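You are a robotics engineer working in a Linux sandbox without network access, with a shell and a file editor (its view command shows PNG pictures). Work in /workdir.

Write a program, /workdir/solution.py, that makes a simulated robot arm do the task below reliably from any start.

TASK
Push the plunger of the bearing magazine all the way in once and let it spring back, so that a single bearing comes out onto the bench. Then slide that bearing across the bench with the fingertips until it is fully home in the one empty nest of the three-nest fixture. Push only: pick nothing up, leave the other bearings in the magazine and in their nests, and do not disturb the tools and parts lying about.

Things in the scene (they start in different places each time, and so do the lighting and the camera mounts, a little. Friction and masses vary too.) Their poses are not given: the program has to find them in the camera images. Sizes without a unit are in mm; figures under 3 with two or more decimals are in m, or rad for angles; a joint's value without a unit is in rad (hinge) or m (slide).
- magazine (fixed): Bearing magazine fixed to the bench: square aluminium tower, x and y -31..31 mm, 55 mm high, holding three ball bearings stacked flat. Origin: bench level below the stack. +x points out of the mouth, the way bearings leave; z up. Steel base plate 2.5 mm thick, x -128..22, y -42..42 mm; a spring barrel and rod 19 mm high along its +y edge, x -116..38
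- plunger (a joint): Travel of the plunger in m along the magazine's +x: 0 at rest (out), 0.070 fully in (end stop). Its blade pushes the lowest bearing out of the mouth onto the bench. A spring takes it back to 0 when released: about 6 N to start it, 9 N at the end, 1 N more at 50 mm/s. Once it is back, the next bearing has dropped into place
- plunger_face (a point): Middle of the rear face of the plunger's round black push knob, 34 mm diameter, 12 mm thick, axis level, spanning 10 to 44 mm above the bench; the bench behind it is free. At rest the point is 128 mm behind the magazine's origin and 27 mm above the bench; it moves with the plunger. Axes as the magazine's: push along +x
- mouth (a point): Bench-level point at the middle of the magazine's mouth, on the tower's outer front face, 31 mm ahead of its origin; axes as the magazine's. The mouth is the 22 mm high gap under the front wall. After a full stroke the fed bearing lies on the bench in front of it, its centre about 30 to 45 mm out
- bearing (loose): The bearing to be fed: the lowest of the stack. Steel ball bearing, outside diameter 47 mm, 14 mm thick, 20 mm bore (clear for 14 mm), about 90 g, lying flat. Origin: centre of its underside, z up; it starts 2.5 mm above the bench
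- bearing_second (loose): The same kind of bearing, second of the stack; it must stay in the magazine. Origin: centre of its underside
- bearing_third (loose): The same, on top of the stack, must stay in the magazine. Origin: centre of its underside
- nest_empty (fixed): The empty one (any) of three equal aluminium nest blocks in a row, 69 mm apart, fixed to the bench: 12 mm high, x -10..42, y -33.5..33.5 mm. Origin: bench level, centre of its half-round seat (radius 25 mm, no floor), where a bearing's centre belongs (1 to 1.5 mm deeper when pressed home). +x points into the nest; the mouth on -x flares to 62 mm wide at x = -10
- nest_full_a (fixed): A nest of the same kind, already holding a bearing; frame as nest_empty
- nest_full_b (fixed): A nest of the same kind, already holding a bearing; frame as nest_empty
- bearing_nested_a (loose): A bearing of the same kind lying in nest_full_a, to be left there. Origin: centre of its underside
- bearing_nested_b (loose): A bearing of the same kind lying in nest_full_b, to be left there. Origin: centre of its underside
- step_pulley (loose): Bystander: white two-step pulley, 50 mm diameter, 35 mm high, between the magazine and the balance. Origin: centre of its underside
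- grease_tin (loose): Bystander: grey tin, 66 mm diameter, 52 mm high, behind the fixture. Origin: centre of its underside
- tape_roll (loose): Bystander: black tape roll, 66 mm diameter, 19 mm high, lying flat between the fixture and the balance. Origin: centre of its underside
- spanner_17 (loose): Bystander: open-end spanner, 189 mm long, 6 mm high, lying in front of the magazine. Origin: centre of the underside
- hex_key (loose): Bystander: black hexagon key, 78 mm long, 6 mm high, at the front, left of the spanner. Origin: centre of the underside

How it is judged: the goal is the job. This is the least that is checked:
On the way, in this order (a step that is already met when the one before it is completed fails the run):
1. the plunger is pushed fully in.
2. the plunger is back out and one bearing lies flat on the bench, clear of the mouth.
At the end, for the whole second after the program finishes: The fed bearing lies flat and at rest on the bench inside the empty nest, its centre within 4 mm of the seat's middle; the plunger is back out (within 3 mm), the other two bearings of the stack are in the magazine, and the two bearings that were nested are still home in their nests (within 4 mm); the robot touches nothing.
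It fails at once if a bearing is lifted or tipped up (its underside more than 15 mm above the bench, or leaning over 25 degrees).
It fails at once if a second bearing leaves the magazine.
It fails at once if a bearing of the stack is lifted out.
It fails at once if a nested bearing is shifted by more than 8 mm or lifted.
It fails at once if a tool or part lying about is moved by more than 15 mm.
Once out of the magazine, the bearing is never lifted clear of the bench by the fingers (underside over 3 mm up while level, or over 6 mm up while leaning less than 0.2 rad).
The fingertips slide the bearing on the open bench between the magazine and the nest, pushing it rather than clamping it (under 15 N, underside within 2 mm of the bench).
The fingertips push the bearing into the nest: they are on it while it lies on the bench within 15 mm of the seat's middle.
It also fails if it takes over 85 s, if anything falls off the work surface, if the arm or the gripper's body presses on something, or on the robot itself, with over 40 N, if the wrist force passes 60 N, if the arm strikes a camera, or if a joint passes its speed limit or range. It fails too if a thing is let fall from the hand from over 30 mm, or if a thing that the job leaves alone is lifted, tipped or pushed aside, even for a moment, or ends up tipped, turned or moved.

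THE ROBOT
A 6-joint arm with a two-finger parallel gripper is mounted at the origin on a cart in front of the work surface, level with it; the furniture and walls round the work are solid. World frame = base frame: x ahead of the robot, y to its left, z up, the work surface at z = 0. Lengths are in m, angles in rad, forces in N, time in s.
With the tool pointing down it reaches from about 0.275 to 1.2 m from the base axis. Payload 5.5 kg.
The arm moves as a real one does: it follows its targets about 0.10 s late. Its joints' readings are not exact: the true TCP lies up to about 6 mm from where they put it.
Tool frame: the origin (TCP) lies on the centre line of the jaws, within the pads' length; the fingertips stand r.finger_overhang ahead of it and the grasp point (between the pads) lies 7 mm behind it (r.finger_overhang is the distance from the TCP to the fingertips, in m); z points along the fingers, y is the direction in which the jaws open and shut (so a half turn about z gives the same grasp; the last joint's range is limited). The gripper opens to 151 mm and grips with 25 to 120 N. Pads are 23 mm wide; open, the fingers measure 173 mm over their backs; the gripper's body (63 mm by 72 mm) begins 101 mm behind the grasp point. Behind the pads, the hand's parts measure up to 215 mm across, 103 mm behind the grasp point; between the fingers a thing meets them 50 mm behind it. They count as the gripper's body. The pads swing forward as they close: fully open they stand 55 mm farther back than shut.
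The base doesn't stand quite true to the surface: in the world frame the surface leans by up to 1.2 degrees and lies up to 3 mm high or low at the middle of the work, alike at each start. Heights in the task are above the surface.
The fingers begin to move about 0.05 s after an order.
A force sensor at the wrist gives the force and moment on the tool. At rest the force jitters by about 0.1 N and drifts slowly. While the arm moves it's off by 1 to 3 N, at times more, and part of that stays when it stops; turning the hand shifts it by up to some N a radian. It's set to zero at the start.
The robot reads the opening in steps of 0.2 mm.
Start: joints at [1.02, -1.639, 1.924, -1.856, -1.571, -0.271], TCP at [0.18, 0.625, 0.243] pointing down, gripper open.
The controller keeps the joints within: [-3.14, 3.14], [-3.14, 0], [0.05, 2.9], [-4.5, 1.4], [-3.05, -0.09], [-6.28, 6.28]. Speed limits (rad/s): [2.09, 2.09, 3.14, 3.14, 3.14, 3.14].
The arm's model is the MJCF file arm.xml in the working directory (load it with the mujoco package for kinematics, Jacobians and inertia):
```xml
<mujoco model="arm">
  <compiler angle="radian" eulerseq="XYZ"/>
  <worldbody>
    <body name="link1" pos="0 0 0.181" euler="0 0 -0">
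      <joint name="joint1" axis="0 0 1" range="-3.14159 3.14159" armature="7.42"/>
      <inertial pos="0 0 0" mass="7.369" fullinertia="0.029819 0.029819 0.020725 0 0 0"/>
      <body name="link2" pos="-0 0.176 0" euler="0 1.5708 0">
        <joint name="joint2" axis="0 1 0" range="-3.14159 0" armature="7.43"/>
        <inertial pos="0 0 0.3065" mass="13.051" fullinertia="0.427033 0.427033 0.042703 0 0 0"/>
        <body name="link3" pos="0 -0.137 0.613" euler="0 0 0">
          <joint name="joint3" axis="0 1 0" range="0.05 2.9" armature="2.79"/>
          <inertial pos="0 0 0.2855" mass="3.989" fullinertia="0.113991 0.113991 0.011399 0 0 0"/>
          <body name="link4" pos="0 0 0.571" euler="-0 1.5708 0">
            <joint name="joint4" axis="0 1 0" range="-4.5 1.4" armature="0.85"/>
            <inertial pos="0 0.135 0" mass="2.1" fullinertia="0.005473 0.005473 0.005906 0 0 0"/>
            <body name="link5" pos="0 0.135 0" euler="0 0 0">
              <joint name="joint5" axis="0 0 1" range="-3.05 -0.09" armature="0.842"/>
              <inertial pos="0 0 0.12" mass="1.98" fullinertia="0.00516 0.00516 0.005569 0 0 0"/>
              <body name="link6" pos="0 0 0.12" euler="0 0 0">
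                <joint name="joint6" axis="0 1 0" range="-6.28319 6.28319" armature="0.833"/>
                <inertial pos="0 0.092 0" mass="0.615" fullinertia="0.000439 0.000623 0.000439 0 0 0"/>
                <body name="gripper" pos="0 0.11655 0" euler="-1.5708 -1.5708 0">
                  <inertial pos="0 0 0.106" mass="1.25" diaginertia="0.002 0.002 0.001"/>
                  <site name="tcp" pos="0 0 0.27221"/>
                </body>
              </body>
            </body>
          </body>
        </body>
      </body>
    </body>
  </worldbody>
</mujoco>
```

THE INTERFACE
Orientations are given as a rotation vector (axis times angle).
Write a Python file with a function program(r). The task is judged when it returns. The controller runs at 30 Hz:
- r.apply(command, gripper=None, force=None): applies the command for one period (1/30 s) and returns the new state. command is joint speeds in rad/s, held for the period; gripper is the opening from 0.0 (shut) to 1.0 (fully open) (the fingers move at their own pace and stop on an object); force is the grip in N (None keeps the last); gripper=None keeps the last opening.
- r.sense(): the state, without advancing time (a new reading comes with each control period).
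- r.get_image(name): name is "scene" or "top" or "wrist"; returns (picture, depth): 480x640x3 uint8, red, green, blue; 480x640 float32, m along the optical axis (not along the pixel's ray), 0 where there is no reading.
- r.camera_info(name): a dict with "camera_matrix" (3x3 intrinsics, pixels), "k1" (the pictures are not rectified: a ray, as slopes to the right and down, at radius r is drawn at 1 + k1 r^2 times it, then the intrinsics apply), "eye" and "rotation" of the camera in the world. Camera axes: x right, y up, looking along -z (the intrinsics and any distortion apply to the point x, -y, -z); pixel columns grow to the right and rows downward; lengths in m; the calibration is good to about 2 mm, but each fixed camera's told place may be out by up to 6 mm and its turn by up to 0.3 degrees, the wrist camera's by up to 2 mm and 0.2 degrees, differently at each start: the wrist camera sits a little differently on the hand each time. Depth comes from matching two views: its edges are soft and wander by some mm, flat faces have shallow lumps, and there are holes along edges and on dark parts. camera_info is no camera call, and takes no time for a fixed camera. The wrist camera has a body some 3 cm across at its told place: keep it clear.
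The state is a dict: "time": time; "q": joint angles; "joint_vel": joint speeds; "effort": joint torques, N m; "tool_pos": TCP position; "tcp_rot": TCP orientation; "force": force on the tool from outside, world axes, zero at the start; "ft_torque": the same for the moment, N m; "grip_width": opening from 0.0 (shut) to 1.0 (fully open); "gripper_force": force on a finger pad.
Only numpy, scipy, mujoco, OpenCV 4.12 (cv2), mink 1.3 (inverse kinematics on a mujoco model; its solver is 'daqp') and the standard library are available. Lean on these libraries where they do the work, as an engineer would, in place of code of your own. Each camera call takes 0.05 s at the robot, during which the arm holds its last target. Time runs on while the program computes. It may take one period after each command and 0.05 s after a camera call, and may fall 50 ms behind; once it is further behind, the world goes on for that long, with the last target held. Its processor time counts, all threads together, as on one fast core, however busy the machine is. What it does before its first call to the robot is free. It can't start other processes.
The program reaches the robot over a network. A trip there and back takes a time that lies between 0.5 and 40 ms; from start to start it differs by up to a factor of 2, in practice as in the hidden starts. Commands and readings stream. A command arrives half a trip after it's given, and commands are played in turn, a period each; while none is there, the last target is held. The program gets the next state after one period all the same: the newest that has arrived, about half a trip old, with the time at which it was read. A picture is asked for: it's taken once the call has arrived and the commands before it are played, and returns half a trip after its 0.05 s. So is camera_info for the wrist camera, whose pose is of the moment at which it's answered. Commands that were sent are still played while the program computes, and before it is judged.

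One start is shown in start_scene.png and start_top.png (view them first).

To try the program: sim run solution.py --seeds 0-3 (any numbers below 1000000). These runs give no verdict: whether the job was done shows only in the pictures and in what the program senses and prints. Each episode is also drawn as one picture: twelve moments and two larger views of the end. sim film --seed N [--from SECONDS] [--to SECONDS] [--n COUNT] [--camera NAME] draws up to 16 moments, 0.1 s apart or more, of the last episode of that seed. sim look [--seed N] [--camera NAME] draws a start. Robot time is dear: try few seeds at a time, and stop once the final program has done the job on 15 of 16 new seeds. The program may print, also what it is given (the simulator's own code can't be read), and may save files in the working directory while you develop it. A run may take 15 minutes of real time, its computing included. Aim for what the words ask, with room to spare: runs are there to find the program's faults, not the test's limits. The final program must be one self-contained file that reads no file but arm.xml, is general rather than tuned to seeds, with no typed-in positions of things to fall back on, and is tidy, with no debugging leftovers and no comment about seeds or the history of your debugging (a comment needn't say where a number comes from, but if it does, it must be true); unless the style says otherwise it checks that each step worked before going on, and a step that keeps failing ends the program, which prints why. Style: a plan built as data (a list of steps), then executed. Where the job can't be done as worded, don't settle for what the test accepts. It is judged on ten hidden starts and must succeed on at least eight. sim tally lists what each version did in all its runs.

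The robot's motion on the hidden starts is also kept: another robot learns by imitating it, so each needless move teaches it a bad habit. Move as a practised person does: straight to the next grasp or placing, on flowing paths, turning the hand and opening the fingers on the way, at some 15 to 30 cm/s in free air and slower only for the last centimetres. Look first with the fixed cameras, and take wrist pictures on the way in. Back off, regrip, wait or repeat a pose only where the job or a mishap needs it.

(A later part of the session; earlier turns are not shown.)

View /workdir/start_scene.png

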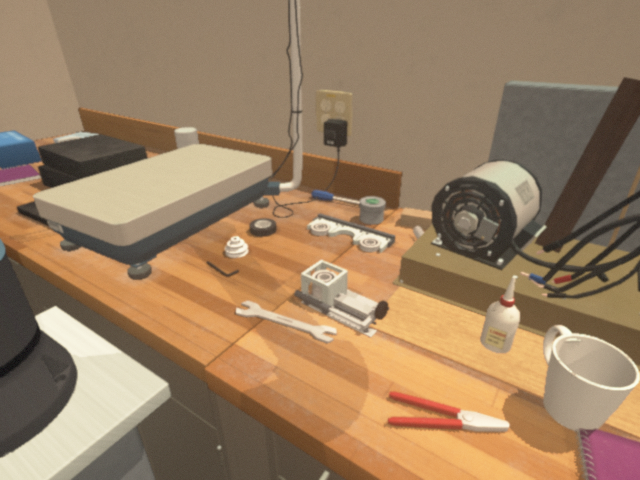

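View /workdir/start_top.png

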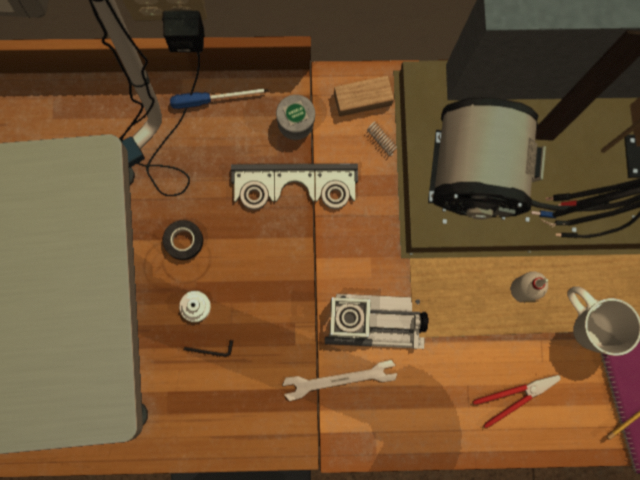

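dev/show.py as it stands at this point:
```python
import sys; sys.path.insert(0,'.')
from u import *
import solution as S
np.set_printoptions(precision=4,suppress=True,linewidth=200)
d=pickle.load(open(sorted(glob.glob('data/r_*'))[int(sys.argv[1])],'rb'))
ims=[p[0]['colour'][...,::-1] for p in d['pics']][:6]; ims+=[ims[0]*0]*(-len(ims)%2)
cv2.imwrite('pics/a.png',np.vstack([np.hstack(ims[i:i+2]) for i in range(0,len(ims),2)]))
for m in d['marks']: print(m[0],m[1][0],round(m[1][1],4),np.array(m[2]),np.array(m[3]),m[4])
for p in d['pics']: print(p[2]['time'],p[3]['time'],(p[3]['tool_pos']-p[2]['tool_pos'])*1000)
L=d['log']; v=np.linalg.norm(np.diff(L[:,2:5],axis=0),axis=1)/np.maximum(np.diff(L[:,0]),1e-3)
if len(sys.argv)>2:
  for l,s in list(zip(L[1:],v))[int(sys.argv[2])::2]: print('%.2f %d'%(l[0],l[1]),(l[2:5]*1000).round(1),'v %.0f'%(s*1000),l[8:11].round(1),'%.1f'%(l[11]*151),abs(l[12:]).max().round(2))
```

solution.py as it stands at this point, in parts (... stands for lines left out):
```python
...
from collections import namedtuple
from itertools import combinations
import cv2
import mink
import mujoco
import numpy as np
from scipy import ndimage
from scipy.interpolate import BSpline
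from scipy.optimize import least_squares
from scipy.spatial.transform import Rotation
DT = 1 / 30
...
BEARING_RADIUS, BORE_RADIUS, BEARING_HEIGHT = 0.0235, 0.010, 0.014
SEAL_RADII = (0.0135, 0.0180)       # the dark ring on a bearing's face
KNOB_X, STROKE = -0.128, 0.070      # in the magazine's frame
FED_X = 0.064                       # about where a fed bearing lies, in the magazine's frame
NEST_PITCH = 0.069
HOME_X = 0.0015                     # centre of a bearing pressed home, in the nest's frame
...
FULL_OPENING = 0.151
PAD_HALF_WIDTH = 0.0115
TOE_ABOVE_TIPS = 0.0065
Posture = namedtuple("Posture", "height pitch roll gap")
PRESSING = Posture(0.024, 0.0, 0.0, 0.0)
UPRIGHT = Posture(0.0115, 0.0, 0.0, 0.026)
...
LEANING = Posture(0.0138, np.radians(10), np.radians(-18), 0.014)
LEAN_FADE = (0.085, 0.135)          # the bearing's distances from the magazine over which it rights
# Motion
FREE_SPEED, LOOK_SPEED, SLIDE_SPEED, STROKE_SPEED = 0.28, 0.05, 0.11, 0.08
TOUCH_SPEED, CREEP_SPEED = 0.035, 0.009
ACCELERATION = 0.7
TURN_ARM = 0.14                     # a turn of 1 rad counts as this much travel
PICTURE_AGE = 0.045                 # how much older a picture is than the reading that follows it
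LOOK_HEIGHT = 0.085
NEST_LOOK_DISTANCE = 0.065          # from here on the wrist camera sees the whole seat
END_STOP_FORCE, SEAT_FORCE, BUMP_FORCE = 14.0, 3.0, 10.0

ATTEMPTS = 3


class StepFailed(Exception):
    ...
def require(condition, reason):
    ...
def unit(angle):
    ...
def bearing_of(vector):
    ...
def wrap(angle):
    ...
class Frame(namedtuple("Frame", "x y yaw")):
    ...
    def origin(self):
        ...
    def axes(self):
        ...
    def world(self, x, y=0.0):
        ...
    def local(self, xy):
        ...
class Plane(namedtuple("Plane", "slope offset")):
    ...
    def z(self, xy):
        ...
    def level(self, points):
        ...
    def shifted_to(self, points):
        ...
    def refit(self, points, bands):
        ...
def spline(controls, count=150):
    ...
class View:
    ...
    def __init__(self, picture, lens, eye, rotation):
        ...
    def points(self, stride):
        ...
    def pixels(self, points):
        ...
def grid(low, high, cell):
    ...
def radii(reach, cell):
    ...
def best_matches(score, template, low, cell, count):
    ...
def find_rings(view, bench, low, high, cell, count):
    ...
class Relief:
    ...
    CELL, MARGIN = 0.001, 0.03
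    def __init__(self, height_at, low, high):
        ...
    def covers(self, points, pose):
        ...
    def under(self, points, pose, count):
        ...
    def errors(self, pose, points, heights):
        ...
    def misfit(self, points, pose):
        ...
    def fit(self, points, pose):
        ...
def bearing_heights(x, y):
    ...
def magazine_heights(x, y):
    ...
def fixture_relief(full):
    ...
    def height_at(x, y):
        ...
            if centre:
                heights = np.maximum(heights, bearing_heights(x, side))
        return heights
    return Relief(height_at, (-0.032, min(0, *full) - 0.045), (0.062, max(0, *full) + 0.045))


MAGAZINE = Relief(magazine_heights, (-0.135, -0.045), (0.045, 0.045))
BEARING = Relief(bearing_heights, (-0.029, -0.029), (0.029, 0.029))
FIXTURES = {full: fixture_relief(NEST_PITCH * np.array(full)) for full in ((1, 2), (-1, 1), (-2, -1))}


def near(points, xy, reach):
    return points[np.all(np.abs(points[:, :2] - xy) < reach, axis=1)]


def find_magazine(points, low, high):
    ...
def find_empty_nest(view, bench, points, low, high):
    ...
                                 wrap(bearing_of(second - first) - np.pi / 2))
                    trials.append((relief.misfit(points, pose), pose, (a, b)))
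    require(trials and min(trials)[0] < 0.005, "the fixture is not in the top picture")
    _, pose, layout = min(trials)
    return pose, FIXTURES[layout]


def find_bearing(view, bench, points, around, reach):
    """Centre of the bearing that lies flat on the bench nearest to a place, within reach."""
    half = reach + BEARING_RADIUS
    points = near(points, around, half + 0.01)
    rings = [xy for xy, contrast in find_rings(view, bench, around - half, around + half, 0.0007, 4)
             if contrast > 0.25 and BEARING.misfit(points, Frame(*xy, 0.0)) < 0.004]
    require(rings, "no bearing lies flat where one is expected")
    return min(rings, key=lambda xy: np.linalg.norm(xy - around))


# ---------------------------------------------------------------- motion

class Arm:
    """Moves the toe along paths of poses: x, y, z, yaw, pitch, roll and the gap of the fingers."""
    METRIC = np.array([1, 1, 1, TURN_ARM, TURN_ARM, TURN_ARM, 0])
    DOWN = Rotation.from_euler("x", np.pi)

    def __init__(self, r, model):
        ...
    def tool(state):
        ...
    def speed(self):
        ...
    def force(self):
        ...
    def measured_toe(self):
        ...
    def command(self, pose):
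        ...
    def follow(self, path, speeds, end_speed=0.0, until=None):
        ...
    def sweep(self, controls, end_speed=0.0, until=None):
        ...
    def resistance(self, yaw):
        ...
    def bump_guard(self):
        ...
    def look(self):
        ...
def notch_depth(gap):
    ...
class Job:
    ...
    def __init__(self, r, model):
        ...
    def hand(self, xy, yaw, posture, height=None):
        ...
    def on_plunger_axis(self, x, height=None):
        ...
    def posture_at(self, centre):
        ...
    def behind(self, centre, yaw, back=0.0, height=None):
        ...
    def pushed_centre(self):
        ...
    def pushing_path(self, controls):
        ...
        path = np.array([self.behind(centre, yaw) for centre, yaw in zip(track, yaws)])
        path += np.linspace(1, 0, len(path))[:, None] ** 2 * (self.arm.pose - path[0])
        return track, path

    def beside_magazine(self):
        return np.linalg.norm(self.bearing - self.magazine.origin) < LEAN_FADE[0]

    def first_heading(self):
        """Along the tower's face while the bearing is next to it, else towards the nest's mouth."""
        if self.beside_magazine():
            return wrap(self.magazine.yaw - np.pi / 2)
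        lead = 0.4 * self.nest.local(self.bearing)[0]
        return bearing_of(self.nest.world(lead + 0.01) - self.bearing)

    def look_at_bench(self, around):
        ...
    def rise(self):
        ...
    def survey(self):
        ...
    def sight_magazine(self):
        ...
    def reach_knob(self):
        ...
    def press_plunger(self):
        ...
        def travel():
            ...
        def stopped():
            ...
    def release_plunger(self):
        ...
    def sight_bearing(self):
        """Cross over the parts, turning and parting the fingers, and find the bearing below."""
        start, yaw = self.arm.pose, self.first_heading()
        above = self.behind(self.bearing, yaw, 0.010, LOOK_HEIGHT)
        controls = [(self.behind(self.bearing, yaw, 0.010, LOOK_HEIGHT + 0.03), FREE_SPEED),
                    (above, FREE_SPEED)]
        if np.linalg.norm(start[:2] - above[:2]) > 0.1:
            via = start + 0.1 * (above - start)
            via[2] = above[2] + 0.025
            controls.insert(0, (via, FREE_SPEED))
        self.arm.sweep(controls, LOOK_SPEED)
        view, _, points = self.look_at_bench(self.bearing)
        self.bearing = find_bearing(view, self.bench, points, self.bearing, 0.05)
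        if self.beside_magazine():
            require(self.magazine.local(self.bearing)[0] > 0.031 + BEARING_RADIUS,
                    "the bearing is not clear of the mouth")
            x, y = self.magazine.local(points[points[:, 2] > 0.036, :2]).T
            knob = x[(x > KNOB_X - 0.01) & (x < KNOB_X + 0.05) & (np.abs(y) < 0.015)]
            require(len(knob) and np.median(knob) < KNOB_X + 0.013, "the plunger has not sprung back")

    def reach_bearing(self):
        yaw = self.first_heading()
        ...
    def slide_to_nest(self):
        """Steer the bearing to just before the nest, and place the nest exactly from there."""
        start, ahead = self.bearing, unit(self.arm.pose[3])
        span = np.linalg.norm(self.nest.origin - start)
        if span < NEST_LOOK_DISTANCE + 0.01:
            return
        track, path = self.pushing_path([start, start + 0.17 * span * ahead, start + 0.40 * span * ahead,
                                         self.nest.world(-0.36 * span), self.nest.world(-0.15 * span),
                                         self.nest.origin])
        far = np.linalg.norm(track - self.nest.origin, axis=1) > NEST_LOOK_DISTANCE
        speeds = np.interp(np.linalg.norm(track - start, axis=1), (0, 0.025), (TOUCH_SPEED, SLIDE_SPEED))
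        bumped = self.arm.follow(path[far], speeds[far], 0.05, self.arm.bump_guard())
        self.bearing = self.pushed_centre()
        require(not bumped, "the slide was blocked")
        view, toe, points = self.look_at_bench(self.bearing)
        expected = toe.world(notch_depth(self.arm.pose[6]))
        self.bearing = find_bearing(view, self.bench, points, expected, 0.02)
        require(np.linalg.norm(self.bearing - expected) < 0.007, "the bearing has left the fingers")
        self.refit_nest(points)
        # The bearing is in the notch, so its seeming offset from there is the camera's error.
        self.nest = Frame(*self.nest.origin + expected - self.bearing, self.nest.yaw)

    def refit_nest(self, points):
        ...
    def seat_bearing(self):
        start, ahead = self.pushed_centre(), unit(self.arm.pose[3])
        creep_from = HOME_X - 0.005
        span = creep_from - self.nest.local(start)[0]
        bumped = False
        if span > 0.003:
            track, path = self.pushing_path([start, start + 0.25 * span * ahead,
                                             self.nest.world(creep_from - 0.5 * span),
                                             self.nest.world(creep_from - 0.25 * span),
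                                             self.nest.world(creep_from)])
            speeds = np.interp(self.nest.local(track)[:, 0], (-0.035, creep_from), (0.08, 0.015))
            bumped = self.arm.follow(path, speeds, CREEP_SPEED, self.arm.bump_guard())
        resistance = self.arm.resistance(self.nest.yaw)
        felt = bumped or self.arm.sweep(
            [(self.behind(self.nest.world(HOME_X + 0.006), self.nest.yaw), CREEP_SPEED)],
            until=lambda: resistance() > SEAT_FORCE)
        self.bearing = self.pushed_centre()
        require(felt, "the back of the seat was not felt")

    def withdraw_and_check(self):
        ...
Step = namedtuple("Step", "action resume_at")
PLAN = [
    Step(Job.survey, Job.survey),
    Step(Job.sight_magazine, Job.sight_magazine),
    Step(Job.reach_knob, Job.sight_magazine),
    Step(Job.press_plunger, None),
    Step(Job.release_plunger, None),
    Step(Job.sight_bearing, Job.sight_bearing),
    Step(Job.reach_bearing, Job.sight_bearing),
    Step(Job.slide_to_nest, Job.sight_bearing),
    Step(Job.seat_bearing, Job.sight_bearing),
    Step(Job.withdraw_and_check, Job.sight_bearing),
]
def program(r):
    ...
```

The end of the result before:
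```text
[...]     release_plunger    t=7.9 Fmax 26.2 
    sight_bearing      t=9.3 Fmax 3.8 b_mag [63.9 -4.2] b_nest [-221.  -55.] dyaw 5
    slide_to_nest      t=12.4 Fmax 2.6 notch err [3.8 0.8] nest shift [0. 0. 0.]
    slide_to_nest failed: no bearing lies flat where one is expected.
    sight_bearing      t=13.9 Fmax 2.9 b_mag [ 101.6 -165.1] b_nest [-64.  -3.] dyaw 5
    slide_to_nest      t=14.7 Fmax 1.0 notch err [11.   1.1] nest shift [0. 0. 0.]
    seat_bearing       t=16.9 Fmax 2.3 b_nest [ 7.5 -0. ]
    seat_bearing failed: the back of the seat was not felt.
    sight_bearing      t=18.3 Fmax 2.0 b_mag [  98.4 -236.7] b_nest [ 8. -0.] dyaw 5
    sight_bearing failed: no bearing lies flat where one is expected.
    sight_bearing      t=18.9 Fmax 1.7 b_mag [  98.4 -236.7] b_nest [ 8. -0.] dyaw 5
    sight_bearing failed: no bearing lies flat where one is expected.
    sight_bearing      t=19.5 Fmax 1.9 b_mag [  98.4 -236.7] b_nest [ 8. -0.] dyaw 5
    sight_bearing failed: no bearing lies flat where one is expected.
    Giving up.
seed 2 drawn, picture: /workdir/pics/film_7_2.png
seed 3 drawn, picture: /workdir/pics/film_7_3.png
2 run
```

```bash
cd /workdir; python dev/show.py -1 270
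```

View /workdir/pics/a.png

```text
survey [ 0.006  -0.0199] -0.0021 [ 0.4201 -0.2386  1.5799] [ 0.6458 -0.1318 -0.0549] None
sight_magazine [-0.0031 -0.0155] -0.0043 [ 0.4129 -0.2378  1.6048] [ 0.6386 -0.1309 -0.0549] None
reach_knob [-0.0031 -0.0155] -0.0043 [ 0.4129 -0.2378  1.6048] [ 0.6386 -0.1309 -0.0549] None
press_plunger [-0.0031 -0.0155] -0.0043 [ 0.4129 -0.2378  1.6048] [ 0.6386 -0.1309 -0.0549] None
release_plunger [-0.0031 -0.0155] -0.0043 [ 0.4129 -0.2378  1.6048] [ 0.6386 -0.1309 -0.0549] [ 0.4107 -0.1738]
sight_bearing [-0.0025 -0.0141] -0.0041 [ 0.4129 -0.2378  1.6048] [ 0.6386 -0.1309 -0.0549] [ 0.4149 -0.1738]
reach_bearing [-0.0025 -0.0141] -0.0041 [ 0.4129 -0.2378  1.6048] [ 0.6386 -0.1309 -0.0549] [ 0.4149 -0.1738]
slide_to_nest [ 0.001  -0.0148] -0.0043 [ 0.4129 -0.2378  1.6048] [ 0.6386 -0.1309 -0.0549] [ 0.5731 -0.1313]
sight_bearing [ 0.001  -0.0147] -0.0049 [ 0.4129 -0.2378  1.6048] [ 0.6386 -0.1309 -0.0549] [ 0.5745 -0.1306]
reach_bearing [ 0.001  -0.0147] -0.0049 [ 0.4129 -0.2378  1.6048] [ 0.6386 -0.1309 -0.0549] [ 0.5745 -0.1306]
slide_to_nest [ 0.001  -0.0147] -0.0049 [ 0.4129 -0.2378  1.6048] [ 0.6386 -0.1309 -0.0549] [ 0.5745 -0.1306]
seat_bearing [ 0.001  -0.0147] -0.0049 [ 0.4129 -0.2378  1.6048] [ 0.6386 -0.1309 -0.0549] [ 0.6461 -0.1313]
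sight_bearing [ 0.0014 -0.0144] -0.0047 [ 0.4129 -0.2378  1.6048] [ 0.6386 -0.1309 -0.0549] [ 0.6461 -0.1313]
sight_bearing [ 0.0018 -0.0148] -0.005 [ 0.4129 -0.2378  1.6048] [ 0.6386 -0.1309 -0.0549] [ 0.6461 -0.1313]
sight_bearing [ 0.0012 -0.015 ] -0.0047 [ 0.4129 -0.2378  1.6048] [ 0.6386 -0.1309 -0.0549] [ 0.6461 -0.1313]
4.2917 4.3417 [-0.0476 -3.7055 -2.5033]
9.275 9.325 [-0.4583  1.7992 -3.4771]
12.3917 12.4417 [ 2.0466  1.1571 -0.0012]
13.8083 13.8667 [-0.5175  0.3304 -4.2282]
18.2667 18.3167 [-0.4586  0.1511 -3.8635]
18.85 18.9 [-0.2471  0.1193 -3.3109]
19.4333 19.4833 [-0.2487  0.1179 -3.3095]
19.8167 19.8667 [ 0.0036 -0.0052  0.0033]
9.49 6 [ 368.8 -173.7   80.2] v 105 [-0.1 -0.7  1.9] 14.0 0.42
9.56 6 [ 369.9 -173.6   71.5] v 139 [-0.  -1.5  1.8] 14.0 0.43
9.62 6 [ 371.2 -173.7   62. ] v 144 [-0.5 -0.5  0.8] 14.0 0.41
9.69 6 [ 372.4 -173.7   52.7] v 140 [ 0.1 -1.4  0.5] 14.0 0.38
9.76 6 [ 373.2 -173.8   43.9] v 130 [0.3 0.2 0.5] 14.0 0.33
9.82 6 [ 373.7 -173.8   36. ] v 113 [ 0.1 -0.5 -0.4] 14.0 0.27
9.89 6 [ 374.  -173.8   29.4] v 96 [ 0.4 -0.5 -0.7] 14.0 0.22
9.96 6 [ 374.5 -173.7   24. ] v 77 [-0.3 -0.8 -1.3] 14.0 0.16
10.03 6 [ 376.  -173.6   20.1] v 57 [-0.8  0.6 -1.3] 14.0 0.11
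10.09 6 [ 378.4 -173.5   18.2] v 44 [ 0.1  0.1 -1.1] 14.0 0.08
10.16 7 [ 381.  -173.5   17.5] v 41 [-0.3 -0.4 -1. ] 14.0 0.09
10.22 7 [ 383.8 -173.4   17.4] v 43 [-0.3 -0.6  0.3] 14.0 0.11
10.29 7 [ 387.  -173.4   17.3] v 50 [-0.7 -1.4  0.8] 14.0 0.12
10.36 7 [ 390.8 -173.3   17.3] v 59 [-1.3 -0.5 -0.1] 14.0 0.15
10.43 7 [ 395.3 -173.2   17.3] v 72 [-2.  -0.9 -0.7] 14.0 0.17
10.49 7 [ 400.9 -173.1   17.3] v 87 [-2.4 -0.3  0.8] 14.0 0.19
10.56 7 [ 407.5 -173.    17.3] v 101 [-0.5  0.6  0.6] 14.0 0.18
10.62 7 [ 414.5 -173.    17.3] v 106 [-0.7 -1.1 -1.6] 14.0 0.16
10.69 7 [ 421.5 -173.    17.3] v 105 [-0.4 -0.1  0.4] 14.0 0.23
10.76 7 [ 428.4 -173.1   17.3] v 103 [ 0.3  0.5 -1.5] 14.0 0.38
10.82 7 [ 434.9 -173.2   17.2] v 95 [-0.6  1.8 -0.2] 14.2 0.55
10.89 7 [ 440.9 -173.2   16.9] v 86 [ 0.   0.5 -1.5] 15.0 0.64
10.96 7 [ 446.1 -173.3   16.6] v 77 [-0.5  0.5  0.1] 16.0 0.69
11.03 7 [ 450.8 -173.5   16.2] v 69 [-0.8  0.2  0.5] 16.9 0.72
11.09 7 [ 455.1 -173.7   15.9] v 62 [-0.7 -0.1 -1.1] 18.1 0.74
11.16 7 [ 459.1 -173.9   15.5] v 60 [-0.5  0.4 -0.8] 19.0 0.75
11.22 7 [ 463.  -174.    15.2] v 57 [-0.6  0.5  1. ] 20.2 0.76
11.29 7 [ 466.7 -174.1   14.8] v 56 [-1.2 -0.3 -0.8] 21.3 0.75
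11.36 7 [ 470.4 -174.1   14.4] v 56 [-0.4  0.3  0.9] 22.3 0.73
11.43 7 [ 474.2 -174.    14.1] v 57 [-0.2 -0.4  0.1] 23.5 0.69
11.49 7 [ 478.1 -173.6   13.6] v 60 [-1.5 -0.7 -0.1] 24.4 0.63
11.56 7 [ 482.4 -172.9   13.4] v 68 [-1.2 -0.2  0.6] 25.4 0.51
11.62 7 [ 487.3 -171.8   13.2] v 78 [ 0.1 -1.7 -0.8] 26.0 0.24
11.69 7 [ 492.9 -170.1   13.1] v 90 [-0.2 -0.8 -0. ] 26.0 0.19
11.76 7 [ 499.  -167.4   13. ] v 102 [ 0.  -0.8 -0.6] 26.0 0.28
11.82 7 [ 505.1 -163.9   12.9] v 107 [ 0.  -0.3 -1.1] 26.0 0.52
11.89 7 [ 510.9 -160.1   12.8] v 101 [ 1.7 -0.1  0.4] 26.0 0.65
11.96 7 [ 515.9 -156.4   12.7] v 91 [ 0.4  0.8 -1.3] 26.0 0.72
12.03 7 [ 520.3 -153.    12.7] v 80 [ 0.5 -0.6 -0.6] 26.0 0.76
12.09 7 [ 524.  -149.8   12.6] v 71 [ 0.4 -0.1 -0.1] 26.0 0.78
12.16 7 [ 527.4 -147.    12.6] v 65 [ 0.  -0.6  0.3] 26.0 0.79
12.22 7 [ 530.5 -144.4   12.5] v 61 [-1.1 -0.4  1.2] 26.0 0.78
12.29 7 [ 533.7 -141.9   12.5] v 60 [-1.3  0.2  1.5] 26.0 0.76
12.36 7 [ 537.1 -139.7   12.4] v 60 [ 0.3  0.1 -0.4] 26.0 0.52
12.47 7 [ 541.6 -137.1   12.4] v 40 [-0.2 -0.6 -0.1] 26.0 0.24
12.54 7 [ 542.6 -136.3   13. ] v 22 [ 0.3 -0.3 -1.3] 26.0 0.18
12.61 7 [ 543.2 -135.7   16. ] v 58 [ 0.1 -0.3 -1.9] 26.0 0.26
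12.68 7 [ 543.6 -135.5   21.7] v 94 [ 0.4  0.9 -0.5] 26.0 0.26
12.74 7 [ 543.7 -135.5   28.7] v 107 [ 0.8  0.3 -0.7] 26.0 0.26
12.81 7 [ 543.4 -135.6   36. ] v 110 [ 0.1 -0.   0.1] 26.0 0.26
12.88 7 [ 543.  -135.8   43.3] v 110 [ 0.1 -0.2 -0.1] 26.0 0.26
12.94 7 [ 542.4 -135.9   50.6] v 109 [1.4 0.7 0. ] 26.0 0.26
13.01 7 [ 541.7 -136.2   57.9] v 110 [ 0.3  0.4 -0.1] 26.0 0.25
13.07 7 [ 541.  -136.4   65.1] v 110 [ 0.2 -1.2  0.6] 26.0 0.25
13.14 7 [ 540.2 -136.7   72.4] v 109 [ 0.4 -0.1 -0.2] 26.0 0.24
13.21 7 [ 539.6 -136.9   79.3] v 100 [-1.1  0.4  0.2] 26.0 0.13
13.28 7 [ 539.2 -137.2   84.3] v 67 [-0.4 -1.7  0.7] 26.0 0.04
13.34 5 [ 538.9 -137.3   87. ] v 32 [-0.2 -0.4  1.2] 26.0 0.13
13.41 5 [ 538.3 -137.1   88.8] v 30 [ 0.1 -0.8 -0.5] 26.0 0.33
13.47 5 [ 537.4 -136.4   91.8] v 56 [ 1.3 -0.5 -1.1] 26.0 0.56
13.54 5 [ 536.2 -135.5   96.4] v 76 [-1.5 -1.1 -2.3] 26.0 0.49
13.61 5 [ 535.  -134.6  100.4] v 58 [-0.6 -0.8 -0.8] 26.0 0.33
13.68 5 [ 534.  -133.8  101.8] v 19 [-0.3 -0.5  1.2] 26.0 0.25
13.74 5 [ 533.2 -133.2   99.6] v 50 [-0.3 -1.   1.7] 26.0 0.23
13.81 5 [ 532.6 -132.7   94.4] v 84 [-1.1 -1.3  0.4] 26.0 0.14
13.93 6 [ 532.  -132.3   87.4] v 39 [-0.7 -0.1  0.9] 26.0 0.22
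14.00 6 [ 532.5 -132.4   83. ] v 80 [-1.   0.4  1.7] 26.0 0.33
14.07 6 [ 533.1 -132.3   75.5] v 123 [-3.1 -0.2  1.6] 26.0 0.35
14.13 6 [ 533.6 -131.9   66.1] v 142 [-2.   0.8  0.4] 26.0 0.34
14.20 6 [ 534.3 -131.6   56.6] v 144 [-0.5 -0.1 -1.5] 26.0 0.32
14.27 6 [ 534.8 -131.3   47.4] v 136 [-0.7  0.4 -0.5] 26.0 0.29
14.33 6 [ 535.2 -131.2   39. ] v 122 [ 0.6 -0.1 -0.3] 26.0 0.25
14.40 6 [ 535.4 -131.    31.5] v 108 [-0.1 -0.2 -0.3] 26.0 0.2
14.47 6 [ 535.6 -131.    25.3] v 89 [ 0.   0.3 -0.2] 26.0 0.16
14.53 6 [ 536.2 -130.9   20.2] v 73 [-0.6  0.2 -0.6] 26.0 0.12
14.60 6 [ 537.7 -130.9   16.5] v 56 [-0.5 -0.8 -0.8] 26.0 0.09
14.67 6 [ 540.  -130.9   14.6] v 43 [ 0.  -0.6 -0.8] 26.0 0.06
14.73 8 [ 542.7 -130.9   13.8] v 43 [-0.9  0.4  0.2] 26.0 0.12
14.80 8 [ 546.3 -131.    13.6] v 60 [-1.  -0.9  0.1] 26.0 0.13
14.87 8 [ 551.  -131.2   13.5] v 73 [-1.3 -0.7  0.2] 26.0 0.13
14.93 8 [ 556.1 -131.4   13.6] v 77 [-1.3 -0.8  0.2] 26.0 0.13
15.00 8 [ 561.3 -131.4   13.6] v 79 [-0.4 -0.2 -0.7] 26.0 0.19
15.07 8 [ 566.6 -131.1   13.6] v 77 [-0.7 -1.4 -0.3] 26.0 0.4
15.13 8 [ 571.3 -130.6   13.7] v 69 [0.1 0.6 0.8] 26.0 0.41
15.20 8 [ 575.4 -129.9   13.6] v 60 [-0.2 -0.   0.8] 26.0 0.33
15.27 8 [ 579.1 -129.3   13.6] v 56 [-1.  -0.7  0.1] 26.0 0.24
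15.33 8 [ 582.7 -128.9   13.6] v 53 [-0.2  0.2 -0.5] 26.0 0.16
15.40 8 [ 586.1 -128.6   13.6] v 50 [ 0.2  0.9 -0.6] 26.0 0.11
15.47 8 [ 589.2 -128.6   13.6] v 46 [-0.2 -0.2 -0.1] 26.0 0.07
15.53 8 [ 592.  -128.6   13.6] v 41 [ 0.4 -0.6  0.3] 26.0 0.06
15.60 8 [ 594.5 -128.6   13.6] v 36 [ 0.   0.  -0.7] 26.0 0.05
15.67 8 [ 596.6 -128.7   13.6] v 31 [0.6 0.4 0.5] 26.0 0.05
15.73 8 [ 598.5 -128.8   13.6] v 27 [ 0.4 -0.5  0.2] 26.0 0.04
15.80 8 [ 600.2 -128.8   13.6] v 24 [ 0.2 -0.2 -0.2] 26.0 0.04
15.87 8 [ 601.6 -128.9   13.6] v 21 [-0.  -0.4 -0. ] 26.0 0.03
15.93 8 [ 602.8 -129.    13.6] v 17 [-0.2 -0.5  0.3] 26.0 0.02
16.00 8 [ 603.8 -129.    13.6] v 14 [ 0.1 -0.5  0.2] 26.0 0.02
16.07 8 [ 604.7 -129.1   13.6] v 13 [-1.  -0.3 -0.5] 26.0 0.02
16.13 8 [ 605.5 -129.1   13.6] v 13 [-0.4 -0.3 -0. ] 26.0 0.02
16.20 8 [ 606.4 -129.2   13.6] v 13 [-0.3 -0.2  0.2] 26.0 0.02
16.27 8 [ 607.2 -129.2   13.6] v 12 [-0.2 -0.2  0.7] 26.0 0.02
16.33 8 [ 608.  -129.3   13.6] v 12 [-0.2 -0.5  0.2] 26.0 0.02
16.40 8 [ 608.8 -129.3   13.6] v 12 [-0.9 -0.5  0.2] 26.0 0.02
16.47 8 [ 609.6 -129.3   13.6] v 11 [-0.5 -0.3  0.1] 26.0 0.02
16.53 8 [ 610.3 -129.4   13.6] v 11 [-0.4 -0.3  0.2] 26.0 0.02
16.60 8 [ 611.1 -129.4   13.6] v 11 [-0.7  0.1  0.2] 26.0 0.02
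16.67 8 [ 611.8 -129.5   13.7] v 10 [-0.5 -0.4  0.5] 26.0 0.02
16.73 8 [ 612.4 -129.5   13.7] v 10 [-0.3 -0.4  0.1] 26.0 0.02
16.80 8 [ 613.1 -129.5   13.7] v 10 [-0.2 -0.  -0.3] 26.0 0.02
16.87 8 [ 613.8 -129.6   13.7] v 10 [-0.4  0.1 -0.3] 26.0 0.02
16.93 8 [ 614.4 -129.6   13.7] v 9 [-0.4  0.5  0.4] 26.0 0.01
17.00 8 [ 614.6 -129.6   13.7] v 2 [-2.3 -0.2 -0. ] 26.0 0.07
17.07 8 [ 614.5 -129.5   14.9] v 26 [-0.9  0.3 -1.6] 26.0 0.17
17.13 8 [ 614.3 -129.5   18.7] v 67 [ 0.1 -0.  -2.1] 26.0 0.23
17.20 8 [ 614.2 -129.5   24.8] v 98 [ 0.6  0.2 -1.1] 26.0 0.23
17.27 8 [ 614.  -129.6   31.9] v 107 [ 0.8 -1.  -2.1] 26.0 0.23
17.33 8 [ 613.7 -129.6   39.1] v 109 [ 0.2 -1.1 -0.7] 26.0 0.23
17.40 8 [ 613.3 -129.6   46.4] v 110 [ 0.3 -0.7 -1.4] 26.0 0.23
17.47 8 [ 612.9 -129.5   53.7] v 109 [ 0.7 -0.9 -1.1] 26.0 0.23
17.53 8 [ 612.5 -129.5   60.9] v 109 [-0.5 -0.9 -0.9] 26.0 0.23
17.60 8 [ 612.1 -129.5   68.2] v 109 [-0.4  0.7 -0.3] 26.0 0.23
17.67 8 [ 611.8 -129.5   75.4] v 107 [ 0.5 -1.3  0.2] 26.0 0.17
17.73 8 [ 611.6 -129.5   81.6] v 86 [1.  0.2 0.9] 26.0 0.07
17.80 5 [ 611.5 -129.6   85.5] v 48 [0.4 0.  1.3] 26.0 0.03
17.87 5 [ 611.1 -129.5   87.4] v 28 [-0.4  0.7 -0.8] 26.0 0.13
17.93 5 [ 610.3 -129.3   90.3] v 52 [ 0.3  0.1 -1.5] 26.0 0.21
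18.00 5 [ 609.1 -129.3   95.1] v 79 [ 0.8 -0.3  0.3] 26.0 0.11
18.07 5 [ 608.  -129.3   99.5] v 62 [-0.5 -0.4  1.2] 26.0 0.03
18.13 5 [ 607.  -129.4  101.2] v 17 [ 0.1 -0.7  1.6] 26.0 0.13
18.20 5 [ 606.2 -129.3   99.2] v 45 [ 0.3 -1.1  1.2] 26.0 0.22
18.27 5 [ 605.6 -129.3   94.2] v 83 [ 0.6  0.9 -0.8] 26.0 0.13
18.38 5 [ 604.9 -129.    87.5] v 32 [-0.1 -0.2 -0.3] 26.0 0.01
18.45 5 [ 604.8 -129.    86.6] v 7 [ 0.1 -0.1 -1.2] 26.0 0.09
18.52 5 [ 604.7 -128.9   88.1] v 32 [ 1.  -0.6 -0.6] 26.0 0.19
18.58 5 [ 604.8 -129.    92. ] v 66 [ 0.3 -0.1 -0.6] 26.0 0.11
18.65 5 [ 605.1 -129.1   96.2] v 59 [-0.1  0.4  0.9] 26.0 0.02
18.72 5 [ 605.3 -129.2   98.3] v 21 [-0.1 -0.1  0.7] 26.0 0.08
18.78 5 [ 605.4 -129.3   97.4] v 26 [-0.3 -0.1  1. ] 26.0 0.18
18.85 5 [ 605.4 -129.2   93.7] v 65 [-0.6 -0.6  0.3] 26.0 0.13
18.97 5 [ 604.9 -129.    87.9] v 29 [ 0.1  0.3 -0.3] 26.0 0.0
19.03 5 [ 604.9 -129.    87.1] v 5 [-0.  -0.3 -1. ] 26.0 0.1
19.10 5 [ 604.8 -128.9   88.6] v 33 [-0.3 -0.2 -1.7] 26.0 0.18
19.17 5 [ 604.8 -129.    92.5] v 65 [ 0.3 -0.3 -0.6] 26.0 0.11
19.23 5 [ 605.1 -129.1   96.6] v 57 [-0.1 -1.   0.7] 26.0 0.01
19.30 5 [ 605.3 -129.2   98.5] v 19 [ 0.3 -0.2  1.1] 26.0 0.09
19.37 5 [ 605.4 -129.3   97.5] v 27 [-0.2 -0.5  1.3] 26.0 0.18
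19.43 5 [ 605.4 -129.2   93.7] v 66 [-0.4 -0.5  0.4] 26.0 0.13
19.55 5 [ 604.9 -129.    88.1] v 25 [ 0.8 -0.  -1. ] 26.0 0.0
19.62 5 [ 604.9 -129.    87.5] v 5 [ 0.1 -0.3 -0.3] 26.0 0.0
19.68 5 [ 605.  -129.1   87.5] v 1 [ 0.1 -0.2  0. ] 26.0 0.0
19.75 5 [ 605.1 -129.1   87.5] v 1 [ 0.1 -0.2 -0.1] 26.0 0.0
19.82 5 [ 605.1 -129.1   87.5] v 0 [ 0.1 -0.3 -0.1] 26.0 0.0
```

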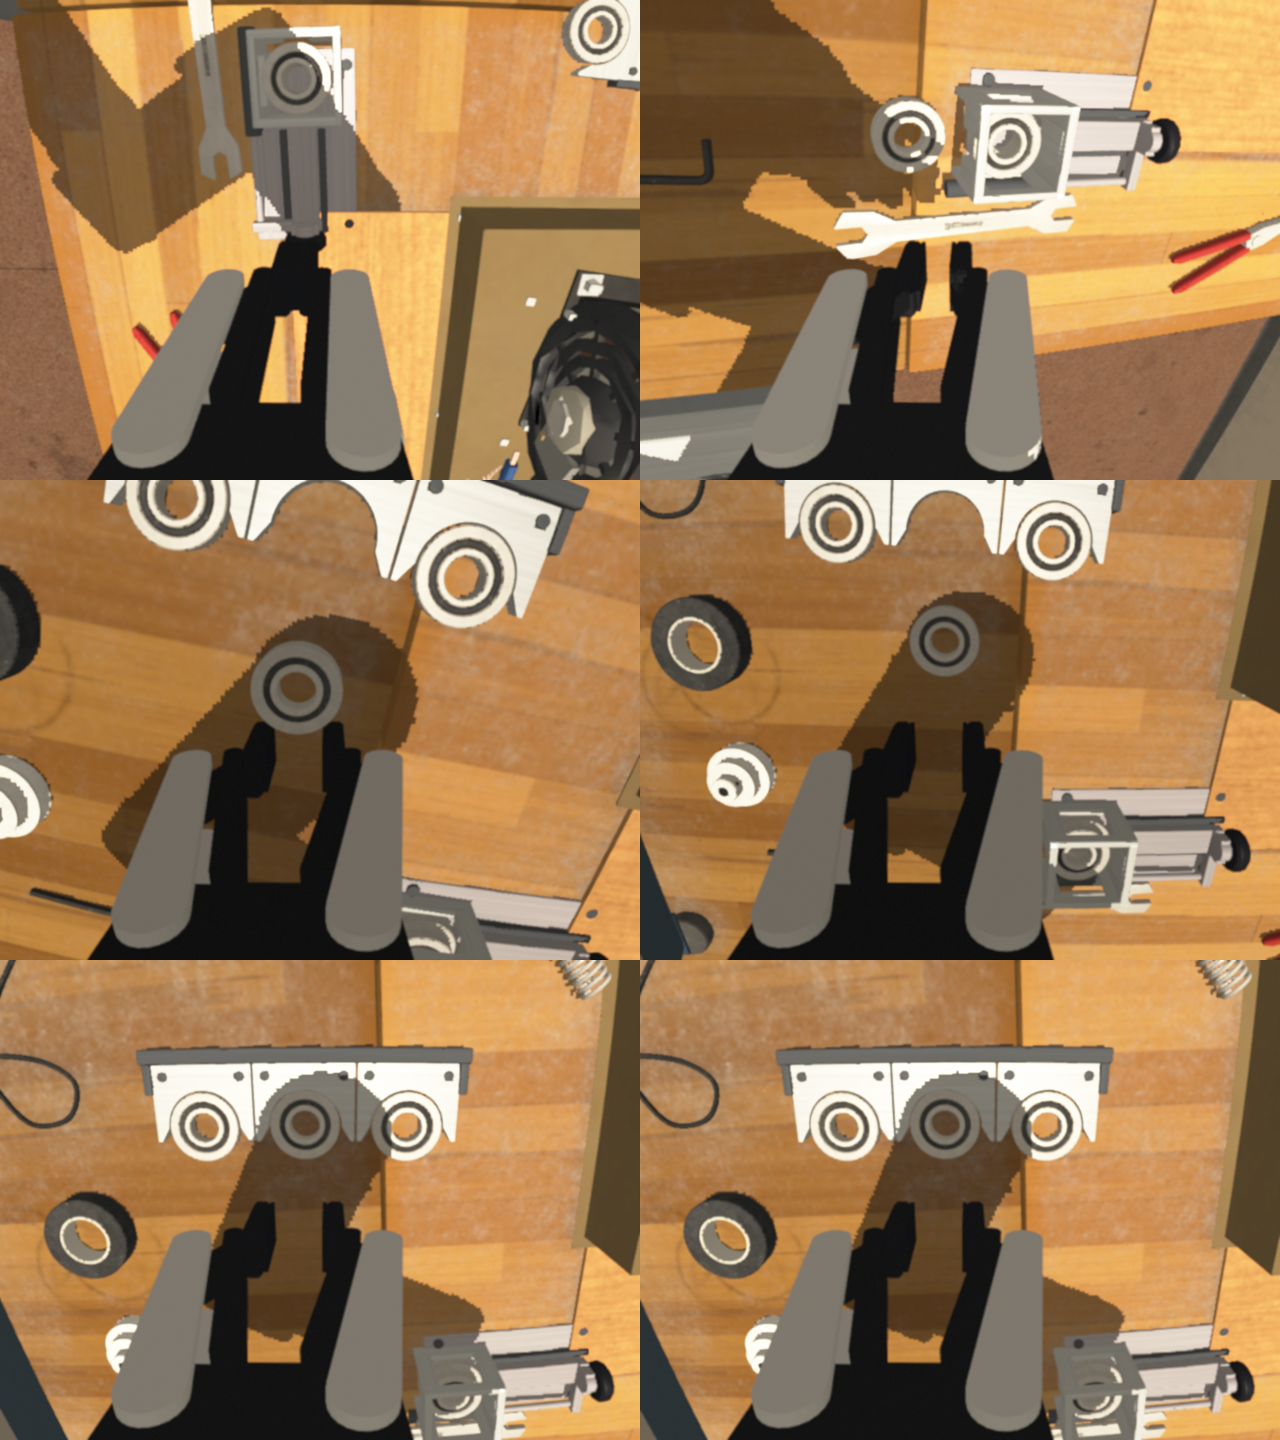

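```bash
cd /workdir; python - <<'E'
s=open('solution.py').read()
s=s.replace('''BEARING = Relief(bearing_heights, (-0.029, -0.029), (0.029, 0.029))
''','')
a=s.index("def find_bearing("); b=s.index("# ---------------------------------------------------------------- motion")
s=s[:a]+'''def lies_flat(points, centre):
    """Whether the depth shows a bearing's level face and its bore at centre."""
    radius = np.linalg.norm(points[:, :2] - centre, axis=1)
    face = points[(radius > BORE_RADIUS + 0.003) & (radius < BEARING_RADIUS - 0.003), 2]
    bore = points[radius < BORE_RADIUS / 2, 2]
    return (len(face) > 50 and np.mean(np.abs(face - BEARING_HEIGHT) < 0.003) > 0.85
            and np.sum(bore > 0.011) <= len(bore) / 2)


def find_bearing(view, bench, points, around, reach):
    """Centre of the bearing that lies flat on the bench nearest to a place, within reach."""
    half = reach + BEARING_RADIUS
    points = near(points, around, half)
    rings = [xy for xy, contrast in find_rings(view, bench, around - half, around + half, 0.0007, 6)
             if contrast > 0.2 and lies_flat(points, xy)]
    require(rings, "no bearing lies flat where one is expected")
    return min(rings, key=lambda xy: np.linalg.norm(xy - around))


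'''+s[b:]
s=s.replace("NEST_LOOK_DISTANCE = 0.065","NEST_LOOK_DISTANCE = 0.055")
a=s.index("        start, ahead = self.bearing, unit"); b=s.index("        far = np")
s=s[:a]+'''        start = self.bearing
        if self.beside_nest():
            return
        track, path = self.pushing_path(self.route())
'''+s[b:]
s=s.replace('''    def first_heading(self):''','''    def beside_nest(self):
        return np.linalg.norm(self.bearing - self.nest.origin) < NEST_LOOK_DISTANCE + 0.01

    def route(self):
        """Control points of a track that leaves along the hand's heading and enters the nest squarely."""
        run = -self.nest.local(self.bearing)[0]
        return [self.bearing, self.bearing + 0.38 * run * unit(self.arm.pose[3]),
                self.nest.world(-0.42 * run), self.nest.world(-0.12 * run), self.nest.origin]

    def first_heading(self):''')
s=s.replace('''"the plunger has not sprung back")
''','''"the plunger has not sprung back")
        elif self.beside_nest():
            self.refit_nest(points)
''')
open('solution.py','w').write(s)
E
cat > dev/geo.py <<'E'
import sys; sys.path.insert(0,'.')
import numpy as np, solution as S, itertools
from scipy.spatial.transform import Rotation as Rot
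def boxd(P,lo,hi): return np.linalg.norm(np.maximum(np.maximum(lo-P,P-hi),0),axis=-1)
class A: pass
res=[]
for my,ny,dx,dy in itertools.product((-.22,0,.22),(-.2,0,.2),(.18,.23),(-.09,-.04,0.03,.09,.145)):
    j=S.Job.__new__(S.Job); j.arm=A(); j.bench=S.Plane(np.zeros(2),0); j.magazine=S.Frame(0,0,np.pi/2+my); j.bearing=j.magazine.world(.0625,0)
    j.nest=S.Frame(dx,.0625+dy,ny); j.arm.pose=j.behind(j.bearing,j.first_heading())
    tr,pa=j.pushing_path(j.route()); k=np.linalg.norm(tr-j.nest.origin,axis=1)>S.NEST_LOOK_DISTANCE
    tr,pa=tr[k],pa[k]; j.arm.pose=pa[-1]; st=j.pushed_centre(); cf=S.HOME_X-.005; sp=cf-j.nest.local(st)[0]; off=j.nest.local(st)[1]; hd=pa[-1,3]-ny
    t2,p2=j.pushing_path([st,st+.3*sp*S.unit(pa[-1,3]),j.nest.world(cf-.4*sp),j.nest.world(cf)])
    R=lambda t,p:1/np.abs(np.diff(p[:,3])/np.linalg.norm(np.diff(t,axis=0),axis=1)).max()
    cl=[];cb=[]
    for p in pa:
        T=Rot.from_euler('ZYX',p[3:6]); g=p[6]/2
        link=np.array([[x-.0115,-(.027+g),z-.0065] for x in(-.014,0,.014) for z in(.05,.06,.07)])
        W=T.apply(link)+p[:3]; L=np.c_[j.magazine.local(W[:,:2]),W[:,2]]; cl.append(boxd(L,[-.031,-.031,0],[.031,.031,.055]).min()-.009)
        f=np.array([[x,-(.0105+g),z-.0065] for x in(-.023,-.012,0) for z in(0,.005,.01)]); W=T.apply(f)+p[:3]; L=np.c_[j.magazine.local(W[:,:2]),W[:,2]]; cb.append(boxd(L,[-.1,.031,0],[.038,.044,.019]).min())
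    L=j.magazine.local(tr); bt=min(boxd(L,[-.031,-.031],[.031,.031]).min(),boxd(L,[-.1,-.042],[.022,.042]).min())-.0235
    N=j.nest.local(t2); nb=min(np.linalg.norm(N-[0,s*.069],axis=1).min() for s in(-1,1))-.047; fl=min(np.linalg.norm(N-[-.01,s*.031],axis=1).min() for s in(-1,1))-.0235
    res.append(np.r_[my,ny,dx,dy,np.array([R(tr,pa),R(t2,p2),min(cl),min(cb),bt,nb,fl,off])*1000,np.degrees(hd),np.degrees(abs(pa[:,3]).max())])
res=np.array(res); np.set_printoptions(precision=2,suppress=True,linewidth=200)
print('my ny dx dy R1 R2 link barrel b-tower neighbour flare off hd maxhd')
for c in range(4,11): print(c,res[res[:,c].argmin()],np.percentile(res[:,c],[10,50]))
print(res[abs(res[:,11]).argmax()])
E
python dev/geo.py
```

```text
my ny dx dy R1 R2 link barrel b-tower neighbour flare off hd maxhd
4 [ -0.22  -0.2    0.18   0.14  38.68  24.3    5.12   0.     8.    13.55   4.19 -30.89  63.46  61.8 ] [67.29 83.51]
5 [ -0.22  -0.2    0.18   0.14  38.68  24.3    5.12   0.     8.    13.55   4.19 -30.89  63.46  61.8 ] [ 43.58 100.54]
6 [  0.22   0.2    0.18  -0.09  67.89  43.88   1.79   5.85  -0.64  22.09   7.22  15.29 -40.34  50.04] [4.57 6.2 ]
7 [ -0.22  -0.2    0.18   0.14  38.68  24.3    5.12   0.     8.    13.55   4.19 -30.89  63.46  61.8 ] [1.77 5.13]
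8 [  0.22   0.2    0.18  -0.09  67.89  43.88   1.79   5.85  -0.64  22.09   7.22  15.29 -40.34  50.04] [4.34 8.  ]
9 [ -0.22  -0.2    0.18   0.14  38.68  24.3    5.12   0.     8.    13.55   4.19 -30.89  63.46  61.8 ] [22.09 22.09]
10 [ -0.22  -0.2    0.18   0.14  38.68  24.3    5.12   0.     8.    13.55   4.19 -30.89  63.46  61.8 ] [7.21 7.45]
[ -0.22  -0.2    0.18   0.14  38.68  24.3    5.12   0.     8.    13.55   4.19 -30.89  63.46  61.8 ]
```

```bash
cd /workdir; python - <<'E'
s=open('solution.py').read()
s=s.replace('''        run = -self.nest.local(self.bearing)[0]
        return [self.bearing, self.bearing + 0.38 * run * unit(self.arm.pose[3]),
                self.nest.world(-0.42 * run), self.nest.world(-0.12 * run), self.nest.origin]
''','''        run, ahead = -self.nest.local(self.bearing)[0], unit(self.arm.pose[3])
        return [self.bearing, self.bearing + 0.12 * run * ahead, self.bearing + 0.40 * run * ahead,
                self.nest.world(-0.36 * run), self.nest.origin]
''')
s=s.replace('''[start, start + 0.25 * span * ahead,
                                             self.nest.world(creep_from - 0.5 * span),
                                             self.nest.world(creep_from - 0.25 * span),
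''','''[start, start + 0.3 * span * ahead,
                                             self.nest.world(creep_from - 0.4 * span),
''')
open('solution.py','w').write(s)
E
python dev/geo.py; sed -i 's/nest.world(-0.36 \* run)/nest.world(-0.42 * run)/' solution.py; python dev/geo.py
```

```text
my ny dx dy R1 R2 link barrel b-tower neighbour flare off hd maxhd
4 [ -0.22  -0.2    0.18   0.14  32.74  17.68   4.99   0.4    8.     9.48   1.85 -34.87  61.06  60.73] [54.9 97. ]
5 [ -0.22  -0.2    0.18   0.14  32.74  17.68   4.99   0.4    8.     9.48   1.85 -34.87  61.06  60.73] [ 54.58 143.84]
6 [  0.22   0.2    0.18  -0.09  56.78  57.35   3.38   5.85   1.36  22.09   6.78  19.61 -40.79  48.39] [5.59 6.04]
7 [ -0.22  -0.2    0.18   0.14  32.74  17.68   4.99   0.4    8.     9.48   1.85 -34.87  61.06  60.73] [3.5  5.56]
8 [  0.22   0.2    0.18  -0.09  56.78  57.35   3.38   5.85   1.36  22.09   6.78  19.61 -40.79  48.39] [6.04 8.  ]
9 [ -0.22  -0.2    0.18   0.14  32.74  17.68   4.99   0.4    8.     9.48   1.85 -34.87  61.06  60.73] [22.09 22.09]
10 [ -0.22  -0.2    0.18   0.14  32.74  17.68   4.99   0.4    8.     9.48   1.85 -34.87  61.06  60.73] [6.71 7.35]
[ -0.22  -0.2    0.18   0.14  32.74  17.68   4.99   0.4    8.     9.48   1.85 -34.87  61.06  60.73]
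my ny dx dy R1 R2 link barrel b-tower neighbour flare off hd maxhd
4 [ -0.22  -0.2    0.18   0.14  31.14  24.01   4.93   0.37   8.    13.8    3.99 -31.13  58.49  62.83] [48.22 79.86]
5 [ -0.22  -0.2    0.18   0.14  31.14  24.01   4.93   0.37   8.    13.8    3.99 -31.13  58.49  62.83] [ 72.53 166.14]
6 [  0.22   0.2    0.18  -0.09  51.57  73.17   3.13   5.85  -0.3   22.09   7.09  17.17 -37.01  51.57] [5.56 5.98]
7 [ -0.22  -0.2    0.18   0.14  31.14  24.01   4.93   0.37   8.    13.8    3.99 -31.13  58.49  62.83] [3.54 5.53]
8 [  0.22   0.2    0.18  -0.09  51.57  73.17   3.13   5.85  -0.3   22.09   7.09  17.17 -37.01  51.57] [6. 8.]
9 [ -0.22  -0.2    0.18   0.14  31.14  24.01   4.93   0.37   8.    13.8    3.99 -31.13  58.49  62.83] [22.09 22.09]
10 [ -0.22  -0.2    0.18   0.14  31.14  24.01   4.93   0.37   8.    13.8    3.99 -31.13  58.49  62.83] [7.06 7.4 ]
[ -0.22  -0.2    0.18   0.14  31.14  24.01   4.93   0.37   8.    13.8    3.99 -31.13  58.49  62.83]
```

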